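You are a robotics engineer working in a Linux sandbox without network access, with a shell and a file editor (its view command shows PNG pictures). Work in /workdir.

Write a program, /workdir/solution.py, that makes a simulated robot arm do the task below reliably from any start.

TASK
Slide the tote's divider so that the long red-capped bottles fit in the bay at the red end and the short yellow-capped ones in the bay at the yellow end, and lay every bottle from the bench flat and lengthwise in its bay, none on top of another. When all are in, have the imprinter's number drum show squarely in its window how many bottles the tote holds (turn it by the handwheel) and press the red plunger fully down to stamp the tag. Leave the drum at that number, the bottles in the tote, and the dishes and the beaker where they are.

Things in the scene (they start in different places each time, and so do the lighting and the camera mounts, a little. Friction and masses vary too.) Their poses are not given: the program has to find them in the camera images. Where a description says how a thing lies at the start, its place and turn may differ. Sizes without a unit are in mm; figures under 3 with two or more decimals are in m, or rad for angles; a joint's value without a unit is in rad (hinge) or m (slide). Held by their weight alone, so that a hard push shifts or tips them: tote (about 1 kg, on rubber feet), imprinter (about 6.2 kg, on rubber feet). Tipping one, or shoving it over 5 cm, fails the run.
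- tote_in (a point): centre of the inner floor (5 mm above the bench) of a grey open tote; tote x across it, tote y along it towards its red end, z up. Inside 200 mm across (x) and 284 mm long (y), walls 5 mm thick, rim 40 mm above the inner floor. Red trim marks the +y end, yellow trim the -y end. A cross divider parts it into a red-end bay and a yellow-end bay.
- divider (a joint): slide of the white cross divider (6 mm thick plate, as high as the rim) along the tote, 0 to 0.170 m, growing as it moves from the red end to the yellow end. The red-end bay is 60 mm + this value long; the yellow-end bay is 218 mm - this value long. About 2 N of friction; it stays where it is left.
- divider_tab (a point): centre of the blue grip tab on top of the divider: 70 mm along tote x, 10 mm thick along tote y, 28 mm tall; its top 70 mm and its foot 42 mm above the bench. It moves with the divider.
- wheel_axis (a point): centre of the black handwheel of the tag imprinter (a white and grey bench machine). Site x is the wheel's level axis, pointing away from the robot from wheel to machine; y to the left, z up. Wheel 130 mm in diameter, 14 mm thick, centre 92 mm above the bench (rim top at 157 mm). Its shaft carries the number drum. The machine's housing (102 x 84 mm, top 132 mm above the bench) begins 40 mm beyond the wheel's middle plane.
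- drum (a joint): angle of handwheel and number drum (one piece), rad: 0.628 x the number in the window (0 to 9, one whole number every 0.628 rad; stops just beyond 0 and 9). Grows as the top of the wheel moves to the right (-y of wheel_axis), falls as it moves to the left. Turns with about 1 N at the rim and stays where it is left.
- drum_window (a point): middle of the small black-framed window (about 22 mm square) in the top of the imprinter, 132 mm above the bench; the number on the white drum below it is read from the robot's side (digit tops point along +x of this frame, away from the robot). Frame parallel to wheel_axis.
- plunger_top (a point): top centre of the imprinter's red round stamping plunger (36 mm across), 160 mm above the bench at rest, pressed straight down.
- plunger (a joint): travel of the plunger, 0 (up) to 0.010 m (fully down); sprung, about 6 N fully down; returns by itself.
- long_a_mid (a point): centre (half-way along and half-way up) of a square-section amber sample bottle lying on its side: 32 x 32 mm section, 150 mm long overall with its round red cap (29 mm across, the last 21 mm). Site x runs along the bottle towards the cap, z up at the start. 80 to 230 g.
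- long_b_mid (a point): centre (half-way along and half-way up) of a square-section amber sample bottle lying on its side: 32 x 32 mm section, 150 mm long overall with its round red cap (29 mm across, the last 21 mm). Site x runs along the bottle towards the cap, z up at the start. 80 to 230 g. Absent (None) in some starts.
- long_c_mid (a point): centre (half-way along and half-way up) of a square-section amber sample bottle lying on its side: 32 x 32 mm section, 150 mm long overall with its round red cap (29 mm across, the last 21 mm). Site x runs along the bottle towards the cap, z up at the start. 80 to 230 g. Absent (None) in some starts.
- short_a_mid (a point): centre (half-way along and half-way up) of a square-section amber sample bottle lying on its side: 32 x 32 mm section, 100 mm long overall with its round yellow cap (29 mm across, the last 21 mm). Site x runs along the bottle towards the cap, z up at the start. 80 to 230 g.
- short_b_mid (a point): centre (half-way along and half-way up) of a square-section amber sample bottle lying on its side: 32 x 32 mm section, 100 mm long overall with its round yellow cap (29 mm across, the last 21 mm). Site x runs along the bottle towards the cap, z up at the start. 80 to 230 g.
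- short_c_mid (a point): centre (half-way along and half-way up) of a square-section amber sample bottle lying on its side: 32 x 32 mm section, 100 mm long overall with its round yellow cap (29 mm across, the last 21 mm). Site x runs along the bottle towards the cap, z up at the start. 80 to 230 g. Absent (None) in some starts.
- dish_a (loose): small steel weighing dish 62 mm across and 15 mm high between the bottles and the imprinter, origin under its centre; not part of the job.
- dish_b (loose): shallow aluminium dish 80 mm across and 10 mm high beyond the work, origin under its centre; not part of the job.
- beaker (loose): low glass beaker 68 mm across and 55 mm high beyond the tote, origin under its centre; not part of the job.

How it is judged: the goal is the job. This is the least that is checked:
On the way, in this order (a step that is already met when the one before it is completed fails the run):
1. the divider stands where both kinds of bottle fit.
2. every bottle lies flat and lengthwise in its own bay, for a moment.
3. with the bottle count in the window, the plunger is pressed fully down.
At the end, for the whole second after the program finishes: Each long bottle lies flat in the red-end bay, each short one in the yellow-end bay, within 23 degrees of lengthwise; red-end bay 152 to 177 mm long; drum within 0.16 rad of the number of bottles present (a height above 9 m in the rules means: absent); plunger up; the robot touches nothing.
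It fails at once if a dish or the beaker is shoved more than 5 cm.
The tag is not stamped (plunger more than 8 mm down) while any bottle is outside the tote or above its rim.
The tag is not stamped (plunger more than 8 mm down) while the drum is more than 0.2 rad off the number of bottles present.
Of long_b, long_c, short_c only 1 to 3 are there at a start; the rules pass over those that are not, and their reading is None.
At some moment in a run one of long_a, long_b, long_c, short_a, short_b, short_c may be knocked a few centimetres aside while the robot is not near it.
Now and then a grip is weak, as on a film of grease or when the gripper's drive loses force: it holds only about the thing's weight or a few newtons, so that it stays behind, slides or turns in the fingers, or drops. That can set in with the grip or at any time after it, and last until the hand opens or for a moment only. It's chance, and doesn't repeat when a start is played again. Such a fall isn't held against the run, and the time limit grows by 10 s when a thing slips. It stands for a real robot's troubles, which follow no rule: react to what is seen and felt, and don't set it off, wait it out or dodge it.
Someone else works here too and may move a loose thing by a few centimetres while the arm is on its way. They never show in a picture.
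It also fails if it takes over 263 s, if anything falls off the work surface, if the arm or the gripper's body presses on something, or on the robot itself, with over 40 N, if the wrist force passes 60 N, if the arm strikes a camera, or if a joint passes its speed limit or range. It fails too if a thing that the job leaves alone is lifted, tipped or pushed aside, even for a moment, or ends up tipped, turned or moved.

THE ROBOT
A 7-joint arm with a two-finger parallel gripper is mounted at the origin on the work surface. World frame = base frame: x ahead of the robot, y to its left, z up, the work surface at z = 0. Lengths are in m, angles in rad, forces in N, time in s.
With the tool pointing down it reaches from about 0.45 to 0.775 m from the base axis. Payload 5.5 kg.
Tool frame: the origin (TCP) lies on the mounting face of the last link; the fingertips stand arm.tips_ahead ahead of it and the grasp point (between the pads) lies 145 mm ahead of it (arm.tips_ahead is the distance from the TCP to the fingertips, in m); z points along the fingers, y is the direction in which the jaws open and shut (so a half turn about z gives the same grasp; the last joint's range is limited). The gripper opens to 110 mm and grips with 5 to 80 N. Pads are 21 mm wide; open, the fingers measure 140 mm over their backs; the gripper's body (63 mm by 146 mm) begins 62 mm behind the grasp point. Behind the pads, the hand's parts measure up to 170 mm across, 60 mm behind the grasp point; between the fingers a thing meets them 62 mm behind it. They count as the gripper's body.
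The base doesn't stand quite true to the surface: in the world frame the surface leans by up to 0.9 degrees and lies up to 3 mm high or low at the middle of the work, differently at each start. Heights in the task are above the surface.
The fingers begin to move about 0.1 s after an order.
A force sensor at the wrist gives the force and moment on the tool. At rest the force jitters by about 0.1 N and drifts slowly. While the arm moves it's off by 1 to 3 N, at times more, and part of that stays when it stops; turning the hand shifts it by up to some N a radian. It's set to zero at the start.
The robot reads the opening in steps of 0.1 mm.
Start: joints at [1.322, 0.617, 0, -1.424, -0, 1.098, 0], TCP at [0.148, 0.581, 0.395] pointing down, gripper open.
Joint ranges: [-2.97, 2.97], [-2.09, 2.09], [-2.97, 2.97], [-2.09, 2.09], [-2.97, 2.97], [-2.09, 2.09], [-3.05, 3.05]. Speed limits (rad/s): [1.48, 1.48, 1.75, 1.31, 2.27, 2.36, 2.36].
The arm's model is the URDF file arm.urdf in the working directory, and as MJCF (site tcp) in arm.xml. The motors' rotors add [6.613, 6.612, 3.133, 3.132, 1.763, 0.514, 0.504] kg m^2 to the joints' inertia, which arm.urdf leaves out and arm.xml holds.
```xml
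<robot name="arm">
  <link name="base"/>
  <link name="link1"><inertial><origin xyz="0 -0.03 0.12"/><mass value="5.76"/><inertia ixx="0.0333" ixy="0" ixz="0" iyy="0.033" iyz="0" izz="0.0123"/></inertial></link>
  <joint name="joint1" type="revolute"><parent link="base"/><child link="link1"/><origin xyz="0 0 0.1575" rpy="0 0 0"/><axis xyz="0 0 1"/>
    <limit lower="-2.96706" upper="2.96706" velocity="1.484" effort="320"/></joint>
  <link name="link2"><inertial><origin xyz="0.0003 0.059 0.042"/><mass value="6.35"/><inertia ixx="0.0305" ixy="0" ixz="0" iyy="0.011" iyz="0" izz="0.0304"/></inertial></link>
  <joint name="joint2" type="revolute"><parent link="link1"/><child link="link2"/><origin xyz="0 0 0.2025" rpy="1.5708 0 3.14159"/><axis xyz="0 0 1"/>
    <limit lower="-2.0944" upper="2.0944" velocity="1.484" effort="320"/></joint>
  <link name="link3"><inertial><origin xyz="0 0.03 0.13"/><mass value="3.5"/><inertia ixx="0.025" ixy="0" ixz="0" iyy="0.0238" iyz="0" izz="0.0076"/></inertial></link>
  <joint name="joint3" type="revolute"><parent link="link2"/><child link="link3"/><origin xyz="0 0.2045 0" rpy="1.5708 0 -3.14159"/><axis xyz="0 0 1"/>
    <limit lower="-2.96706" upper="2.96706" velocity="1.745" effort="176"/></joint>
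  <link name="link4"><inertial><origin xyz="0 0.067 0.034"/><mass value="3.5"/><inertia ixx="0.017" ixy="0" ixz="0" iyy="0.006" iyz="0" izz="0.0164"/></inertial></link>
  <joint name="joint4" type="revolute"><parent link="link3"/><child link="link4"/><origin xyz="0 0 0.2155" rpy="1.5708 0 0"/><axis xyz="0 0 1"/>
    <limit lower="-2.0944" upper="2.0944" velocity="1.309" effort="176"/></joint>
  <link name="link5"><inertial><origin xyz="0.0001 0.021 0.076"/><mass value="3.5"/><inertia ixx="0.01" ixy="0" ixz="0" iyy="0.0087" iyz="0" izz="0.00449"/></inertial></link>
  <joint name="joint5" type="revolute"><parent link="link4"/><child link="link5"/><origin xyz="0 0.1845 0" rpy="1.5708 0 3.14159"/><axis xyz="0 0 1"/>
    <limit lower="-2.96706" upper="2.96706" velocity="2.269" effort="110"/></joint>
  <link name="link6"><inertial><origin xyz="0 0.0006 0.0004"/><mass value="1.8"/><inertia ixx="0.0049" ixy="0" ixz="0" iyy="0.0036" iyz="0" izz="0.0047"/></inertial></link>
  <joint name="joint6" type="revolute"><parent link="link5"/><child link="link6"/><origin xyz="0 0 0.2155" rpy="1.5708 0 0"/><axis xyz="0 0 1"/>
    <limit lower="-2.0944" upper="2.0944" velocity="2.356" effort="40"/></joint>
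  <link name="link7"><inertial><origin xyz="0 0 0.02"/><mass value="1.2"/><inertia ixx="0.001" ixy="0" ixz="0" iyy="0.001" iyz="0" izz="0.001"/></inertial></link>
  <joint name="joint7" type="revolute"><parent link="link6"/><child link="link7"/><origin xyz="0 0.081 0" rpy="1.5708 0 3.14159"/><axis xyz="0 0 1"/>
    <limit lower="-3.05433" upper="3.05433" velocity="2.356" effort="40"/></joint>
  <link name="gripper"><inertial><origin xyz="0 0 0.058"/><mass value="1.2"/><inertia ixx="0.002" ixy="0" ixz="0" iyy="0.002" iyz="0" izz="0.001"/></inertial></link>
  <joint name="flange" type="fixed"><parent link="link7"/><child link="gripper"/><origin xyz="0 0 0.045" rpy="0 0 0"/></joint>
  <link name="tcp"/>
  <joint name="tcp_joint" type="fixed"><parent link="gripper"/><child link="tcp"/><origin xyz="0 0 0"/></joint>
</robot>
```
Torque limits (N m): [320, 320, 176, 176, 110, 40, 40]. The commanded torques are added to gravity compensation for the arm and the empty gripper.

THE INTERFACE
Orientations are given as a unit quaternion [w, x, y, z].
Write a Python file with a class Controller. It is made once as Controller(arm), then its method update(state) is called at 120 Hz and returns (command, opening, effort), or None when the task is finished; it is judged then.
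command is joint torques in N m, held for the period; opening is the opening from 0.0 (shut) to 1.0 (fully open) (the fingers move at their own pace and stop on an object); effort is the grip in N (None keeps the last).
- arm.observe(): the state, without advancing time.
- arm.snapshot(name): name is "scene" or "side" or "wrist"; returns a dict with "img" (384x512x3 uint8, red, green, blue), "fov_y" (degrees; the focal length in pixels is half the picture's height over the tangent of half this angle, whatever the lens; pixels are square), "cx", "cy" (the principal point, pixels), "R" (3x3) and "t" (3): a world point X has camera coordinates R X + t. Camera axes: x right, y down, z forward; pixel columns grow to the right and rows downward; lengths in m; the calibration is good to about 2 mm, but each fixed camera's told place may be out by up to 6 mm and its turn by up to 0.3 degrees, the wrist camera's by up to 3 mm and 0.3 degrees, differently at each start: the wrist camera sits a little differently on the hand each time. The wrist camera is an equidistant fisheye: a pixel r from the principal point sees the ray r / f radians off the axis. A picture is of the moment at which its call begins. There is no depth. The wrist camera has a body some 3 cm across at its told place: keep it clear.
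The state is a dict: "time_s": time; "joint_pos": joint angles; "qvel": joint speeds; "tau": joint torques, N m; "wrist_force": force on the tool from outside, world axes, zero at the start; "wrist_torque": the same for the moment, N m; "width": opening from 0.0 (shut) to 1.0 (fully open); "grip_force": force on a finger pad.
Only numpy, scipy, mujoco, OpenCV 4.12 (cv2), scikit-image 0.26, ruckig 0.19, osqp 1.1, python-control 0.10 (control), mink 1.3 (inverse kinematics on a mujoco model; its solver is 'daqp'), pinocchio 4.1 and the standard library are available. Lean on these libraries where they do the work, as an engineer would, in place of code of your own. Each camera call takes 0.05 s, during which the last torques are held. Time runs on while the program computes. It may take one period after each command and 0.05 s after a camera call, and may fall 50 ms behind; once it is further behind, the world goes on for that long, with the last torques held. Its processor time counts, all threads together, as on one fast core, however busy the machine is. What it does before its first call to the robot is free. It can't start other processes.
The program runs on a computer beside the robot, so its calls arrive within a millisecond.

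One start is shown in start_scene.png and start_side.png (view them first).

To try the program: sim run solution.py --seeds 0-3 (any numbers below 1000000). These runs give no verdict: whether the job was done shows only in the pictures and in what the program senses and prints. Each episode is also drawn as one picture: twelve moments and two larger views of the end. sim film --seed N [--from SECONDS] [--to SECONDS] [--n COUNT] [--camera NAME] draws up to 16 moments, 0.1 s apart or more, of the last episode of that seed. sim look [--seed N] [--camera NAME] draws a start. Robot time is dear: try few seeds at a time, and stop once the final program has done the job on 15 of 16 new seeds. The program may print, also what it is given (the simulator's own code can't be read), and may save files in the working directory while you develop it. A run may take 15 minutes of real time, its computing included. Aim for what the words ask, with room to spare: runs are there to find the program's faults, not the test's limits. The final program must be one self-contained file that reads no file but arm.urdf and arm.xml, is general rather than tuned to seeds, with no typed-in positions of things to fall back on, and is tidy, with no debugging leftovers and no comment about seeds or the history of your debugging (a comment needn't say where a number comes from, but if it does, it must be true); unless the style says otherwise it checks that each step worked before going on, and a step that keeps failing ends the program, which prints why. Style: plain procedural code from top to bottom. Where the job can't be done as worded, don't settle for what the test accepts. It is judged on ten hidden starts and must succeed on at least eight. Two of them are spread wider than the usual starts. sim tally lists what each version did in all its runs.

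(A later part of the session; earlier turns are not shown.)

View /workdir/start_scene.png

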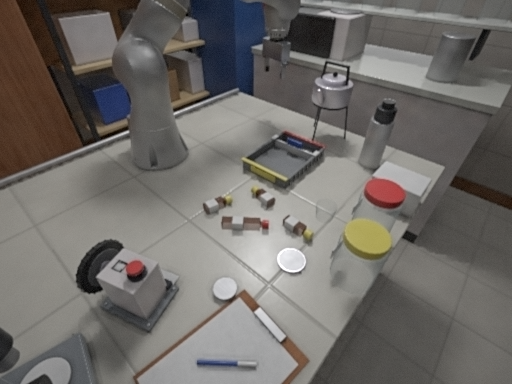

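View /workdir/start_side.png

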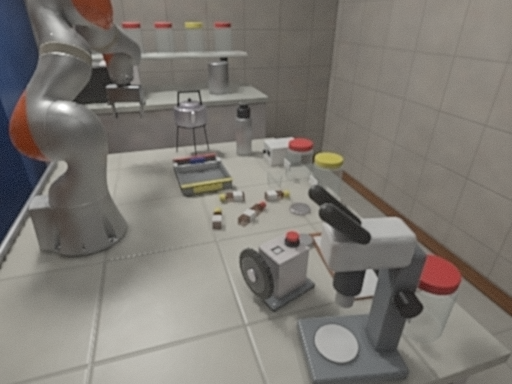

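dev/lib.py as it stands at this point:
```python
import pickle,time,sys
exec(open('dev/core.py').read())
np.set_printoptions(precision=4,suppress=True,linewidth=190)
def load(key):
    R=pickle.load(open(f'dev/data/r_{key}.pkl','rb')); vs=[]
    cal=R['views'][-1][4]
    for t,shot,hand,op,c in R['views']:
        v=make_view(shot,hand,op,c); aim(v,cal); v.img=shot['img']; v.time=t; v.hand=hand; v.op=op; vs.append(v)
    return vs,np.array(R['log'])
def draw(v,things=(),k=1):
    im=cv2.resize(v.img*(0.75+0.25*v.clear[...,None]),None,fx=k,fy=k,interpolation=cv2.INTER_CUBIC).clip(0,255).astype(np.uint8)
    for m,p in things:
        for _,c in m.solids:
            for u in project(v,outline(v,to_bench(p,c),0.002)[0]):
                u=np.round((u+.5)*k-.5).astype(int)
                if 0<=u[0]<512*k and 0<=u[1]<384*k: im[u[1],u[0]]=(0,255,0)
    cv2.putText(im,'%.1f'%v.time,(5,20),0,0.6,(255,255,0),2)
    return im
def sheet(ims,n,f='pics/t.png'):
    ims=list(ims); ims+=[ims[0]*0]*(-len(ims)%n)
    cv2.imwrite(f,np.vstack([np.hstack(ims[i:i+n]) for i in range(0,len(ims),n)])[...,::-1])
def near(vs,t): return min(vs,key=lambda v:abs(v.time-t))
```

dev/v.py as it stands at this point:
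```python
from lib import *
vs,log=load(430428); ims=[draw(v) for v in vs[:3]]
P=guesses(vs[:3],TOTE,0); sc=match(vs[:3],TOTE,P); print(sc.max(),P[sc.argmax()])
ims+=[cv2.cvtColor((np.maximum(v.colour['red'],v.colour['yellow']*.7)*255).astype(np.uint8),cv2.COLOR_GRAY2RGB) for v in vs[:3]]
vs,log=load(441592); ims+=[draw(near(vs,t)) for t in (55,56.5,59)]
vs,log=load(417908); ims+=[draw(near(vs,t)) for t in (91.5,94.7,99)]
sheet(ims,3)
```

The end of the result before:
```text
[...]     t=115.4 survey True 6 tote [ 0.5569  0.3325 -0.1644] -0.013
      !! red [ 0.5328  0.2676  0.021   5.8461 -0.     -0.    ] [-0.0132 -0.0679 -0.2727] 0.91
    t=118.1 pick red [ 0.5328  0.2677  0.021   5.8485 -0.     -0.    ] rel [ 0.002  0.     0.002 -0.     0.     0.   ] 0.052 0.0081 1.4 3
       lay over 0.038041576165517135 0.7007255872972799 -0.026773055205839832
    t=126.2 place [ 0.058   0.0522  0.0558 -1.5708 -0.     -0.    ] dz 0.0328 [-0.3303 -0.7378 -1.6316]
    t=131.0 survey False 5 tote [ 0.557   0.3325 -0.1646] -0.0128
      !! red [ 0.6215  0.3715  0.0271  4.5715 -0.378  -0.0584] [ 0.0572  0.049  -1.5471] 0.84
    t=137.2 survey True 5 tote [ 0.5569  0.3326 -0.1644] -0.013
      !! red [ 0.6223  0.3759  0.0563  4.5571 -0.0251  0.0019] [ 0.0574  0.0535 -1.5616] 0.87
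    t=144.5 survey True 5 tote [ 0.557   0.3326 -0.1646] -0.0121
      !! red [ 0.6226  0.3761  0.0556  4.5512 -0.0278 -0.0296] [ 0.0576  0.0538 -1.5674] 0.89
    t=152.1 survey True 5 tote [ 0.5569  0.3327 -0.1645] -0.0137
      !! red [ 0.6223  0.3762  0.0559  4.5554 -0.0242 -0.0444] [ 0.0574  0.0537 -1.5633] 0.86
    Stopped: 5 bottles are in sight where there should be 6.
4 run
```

```bash
cd /workdir; awk '/^seed 21: ran/,/^seed 22/' dev/out.txt | sed -n '/t=102.8/,/t=137.2/p' | cut -c1-200;  awk '/^seed 18: ran/,/^seed 19/' dev/out.txt | sed -n '/t=99.0/,/t=122.2/p' | cut -c1-200; cat > dev/v.py <<'E'
from lib import *
vs,log=load(386557); ims=[draw(v) for v in vs if 104<v.time<109.2][:4]
vs,log=load(442412); ims+=[draw(v) for v in vs if 110<v.time<116][:2]+[draw(v) for v in vs if 127<v.time<131][:2]
sheet(ims,4)
E
python dev/v.py
```

View /workdir/pics/t.png

```text
    t=102.8 survey False 6 tote [ 0.557   0.3325 -0.1646] -0.013
          in red [-0.0124  0.0647  0.021  -1.5373  0.     -0.    ] 1.0
          yellow [ 0.5044  0.1114  0.016   5.2764  0.     -0.    ] [-0.0156 -0.2267 -0.8422] 0.99
          yellow [ 0.4347 -0.0479  0.016   2.7834 -0.      0.    ] [-0.0583 -0.3953  2.948 ] 0.92
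          yellow [ 0.5488 -0.2195  0.016   0.1858 -0.     -0.    ] [ 0.0824 -0.5459  0.3504] 1.0
          in red [ 0.0574  0.0656  0.021  -1.5612  0.     -0.    ] 1.0
          red [ 0.4141 -0.1714  0.016   0.48   -0.      0.    ] [-0.0584 -0.5205  0.6447] 1.0
       close False [1.] 0.9171697360773882
       close False [1.] 0.9999999602635702
       close True [1.] 0.9999999523162841
    t=104.5 pick red [ 0.4142 -0.1714  0.016   0.4818 -0.     -0.    ] rel [-0.011 -0.     0.002 -0.     0.     0.   ] 0.052 0.0427 1.2 3
       grip True True 0.03168 44.997239112854004 [ 0.4054 -0.3777 -0.1667]
    FAULT release [-0.0703 -0.0129  0.09    2.6915  0.      0.    ]
    The fingers did not get or keep hold of a bottle.
       rejected yellow [0.5514 0.1451 0.018  0.9    0.     0.    ] 0.56 [ 0.5553  0.1418  0.016   0.7318 -0.     -0.    ] 0.17
    t=115.4 survey True 6 tote [ 0.5569  0.3325 -0.1644] -0.013
          in red [-0.0123  0.0649  0.021  -1.5386  0.     -0.    ] 0.91
      !! red [ 0.5328  0.2676  0.021   5.8461 -0.     -0.    ] [-0.0132 -0.0679 -0.2727] 0.91
          yellow [0.5045 0.1115 0.016  5.2753 0.     0.    ] [-0.0155 -0.2265 -0.8434] 0.99
          yellow [ 0.4347 -0.0478  0.016   2.7858 -0.     -0.    ] [-0.0583 -0.3951  2.9502] 0.95
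          yellow [ 0.5488 -0.2196  0.016   0.182  -0.     -0.    ] [ 0.0823 -0.546   0.3464] 0.98
          in red [ 0.0575  0.0657  0.021  -1.559   0.     -0.    ] 0.88
       close True [0.8875] 0.9105439111590385
    t=118.1 pick red [ 0.5328  0.2677  0.021   5.8485 -0.     -0.    ] rel [ 0.002  0.     0.002 -0.     0.     0.   ] 0.052 0.0081 1.4 3
       grip True True 0.03168 44.98398721218109 [ 0.0772 -0.1687  0.9988]
       t=122.0 in hand 35 35 [1.  1.9] 45.0
       lay over 0.038041576165517135 0.7007255872972799 -0.026773055205839832
    t=126.2 place [ 0.058   0.0522  0.0558 -1.5708 -0.     -0.    ] dz 0.0328 [-0.3303 -0.7378 -1.6316]
       rejected yellow [0.5387 0.1508 0.018  1.     0.     0.    ] 0.58 [ 0.5541  0.1424  0.016   0.7883 -0.     -0.    ] 0.1
    t=131.0 survey False 5 tote [ 0.557   0.3325 -0.1646] -0.0128
          in red [-0.0124  0.0648  0.021  -1.5373  0.     -0.    ] 0.91
          yellow [ 0.5044  0.1114  0.016   5.2787  0.     -0.    ] [-0.0156 -0.2267 -0.8399] 0.98
          yellow [ 0.4348 -0.0477  0.016   2.789  -0.     -0.    ] [-0.0582 -0.3951  2.9536] 0.92
          yellow [ 0.5488 -0.2194  0.016   0.1762  0.     -0.    ] [ 0.0824 -0.5458  0.3408] 1.0
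      !! red [ 0.6215  0.3715  0.0271  4.5715 -0.378  -0.0584] [ 0.0572  0.049  -1.5471] 0.84
       rejected red [0.6312 0.3921 0.018  4.6    0.     0.    ] 0.8 [ 0.624   0.3825  0.0459  4.5612  0.0449 -0.0756] 0.86
       rejected yellow [0.5254 0.1539 0.018  1.3    0.     0.    ] 0.59 [ 0.4782  0.153   0.016   2.132   0.     -0.    ] 0.31
    t=137.2 survey True 5 tote [ 0.5569  0.3326 -0.1644] -0.013
    t=99.0 pick yellow [ 0.5017 -0.0309  0.016   2.9289  0.      0.    ] rel [ 0.001  -0.      0.002  -3.1416  0.      0.    ] 0.052 0.0325 1.0 3
       grip True True 0.03168 44.98294651508331 [0.2444 0.0958 0.1074]
    FAULT release [-0.0207 -0.0135  0.09    2.6194  0.      0.    ]
    The fingers did not get or keep hold of a bottle.
    t=109.0 survey True 5 tote [ 0.4271  0.2576 -0.1669] -0.0242
          in red [ 0.0581  0.0604  0.021  -1.573   0.     -0.    ] 0.95
          yellow [ 0.5885 -0.112   0.016   0.9654  0.     -0.    ] [ 0.2205 -0.3377  1.1323] 1.0
          yellow [ 0.5346 -0.2705  0.016   0.7973 -0.      0.    ] [ 0.1937 -0.503   0.9641] 1.0
          in red [-0.0581  0.0604  0.021   1.5686 -0.      0.    ] 0.93
          in red [ 0.0001  0.0602  0.021  -1.5774  0.     -0.    ] 0.84
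    t=115.6 survey True 5 tote [ 0.4271  0.2576 -0.1668] -0.0241
          in red [ 0.0581  0.0604  0.021  -1.5729  0.     -0.    ] 0.93
          yellow [ 0.5885 -0.112   0.016   0.9648  0.     -0.    ] [ 0.2205 -0.3377  1.1316] 1.0
          yellow [ 0.5346 -0.2705  0.016   0.7972 -0.      0.    ] [ 0.1937 -0.503   0.9639] 1.0
          in red [-0.0581  0.0604  0.021   1.5692 -0.      0.    ] 0.93
          in red [ 0.0001  0.0602  0.021  -1.5776  0.     -0.    ] 0.84
    t=122.2 survey True 6 tote [ 0.4272  0.2577 -0.167 ] -0.0239
```

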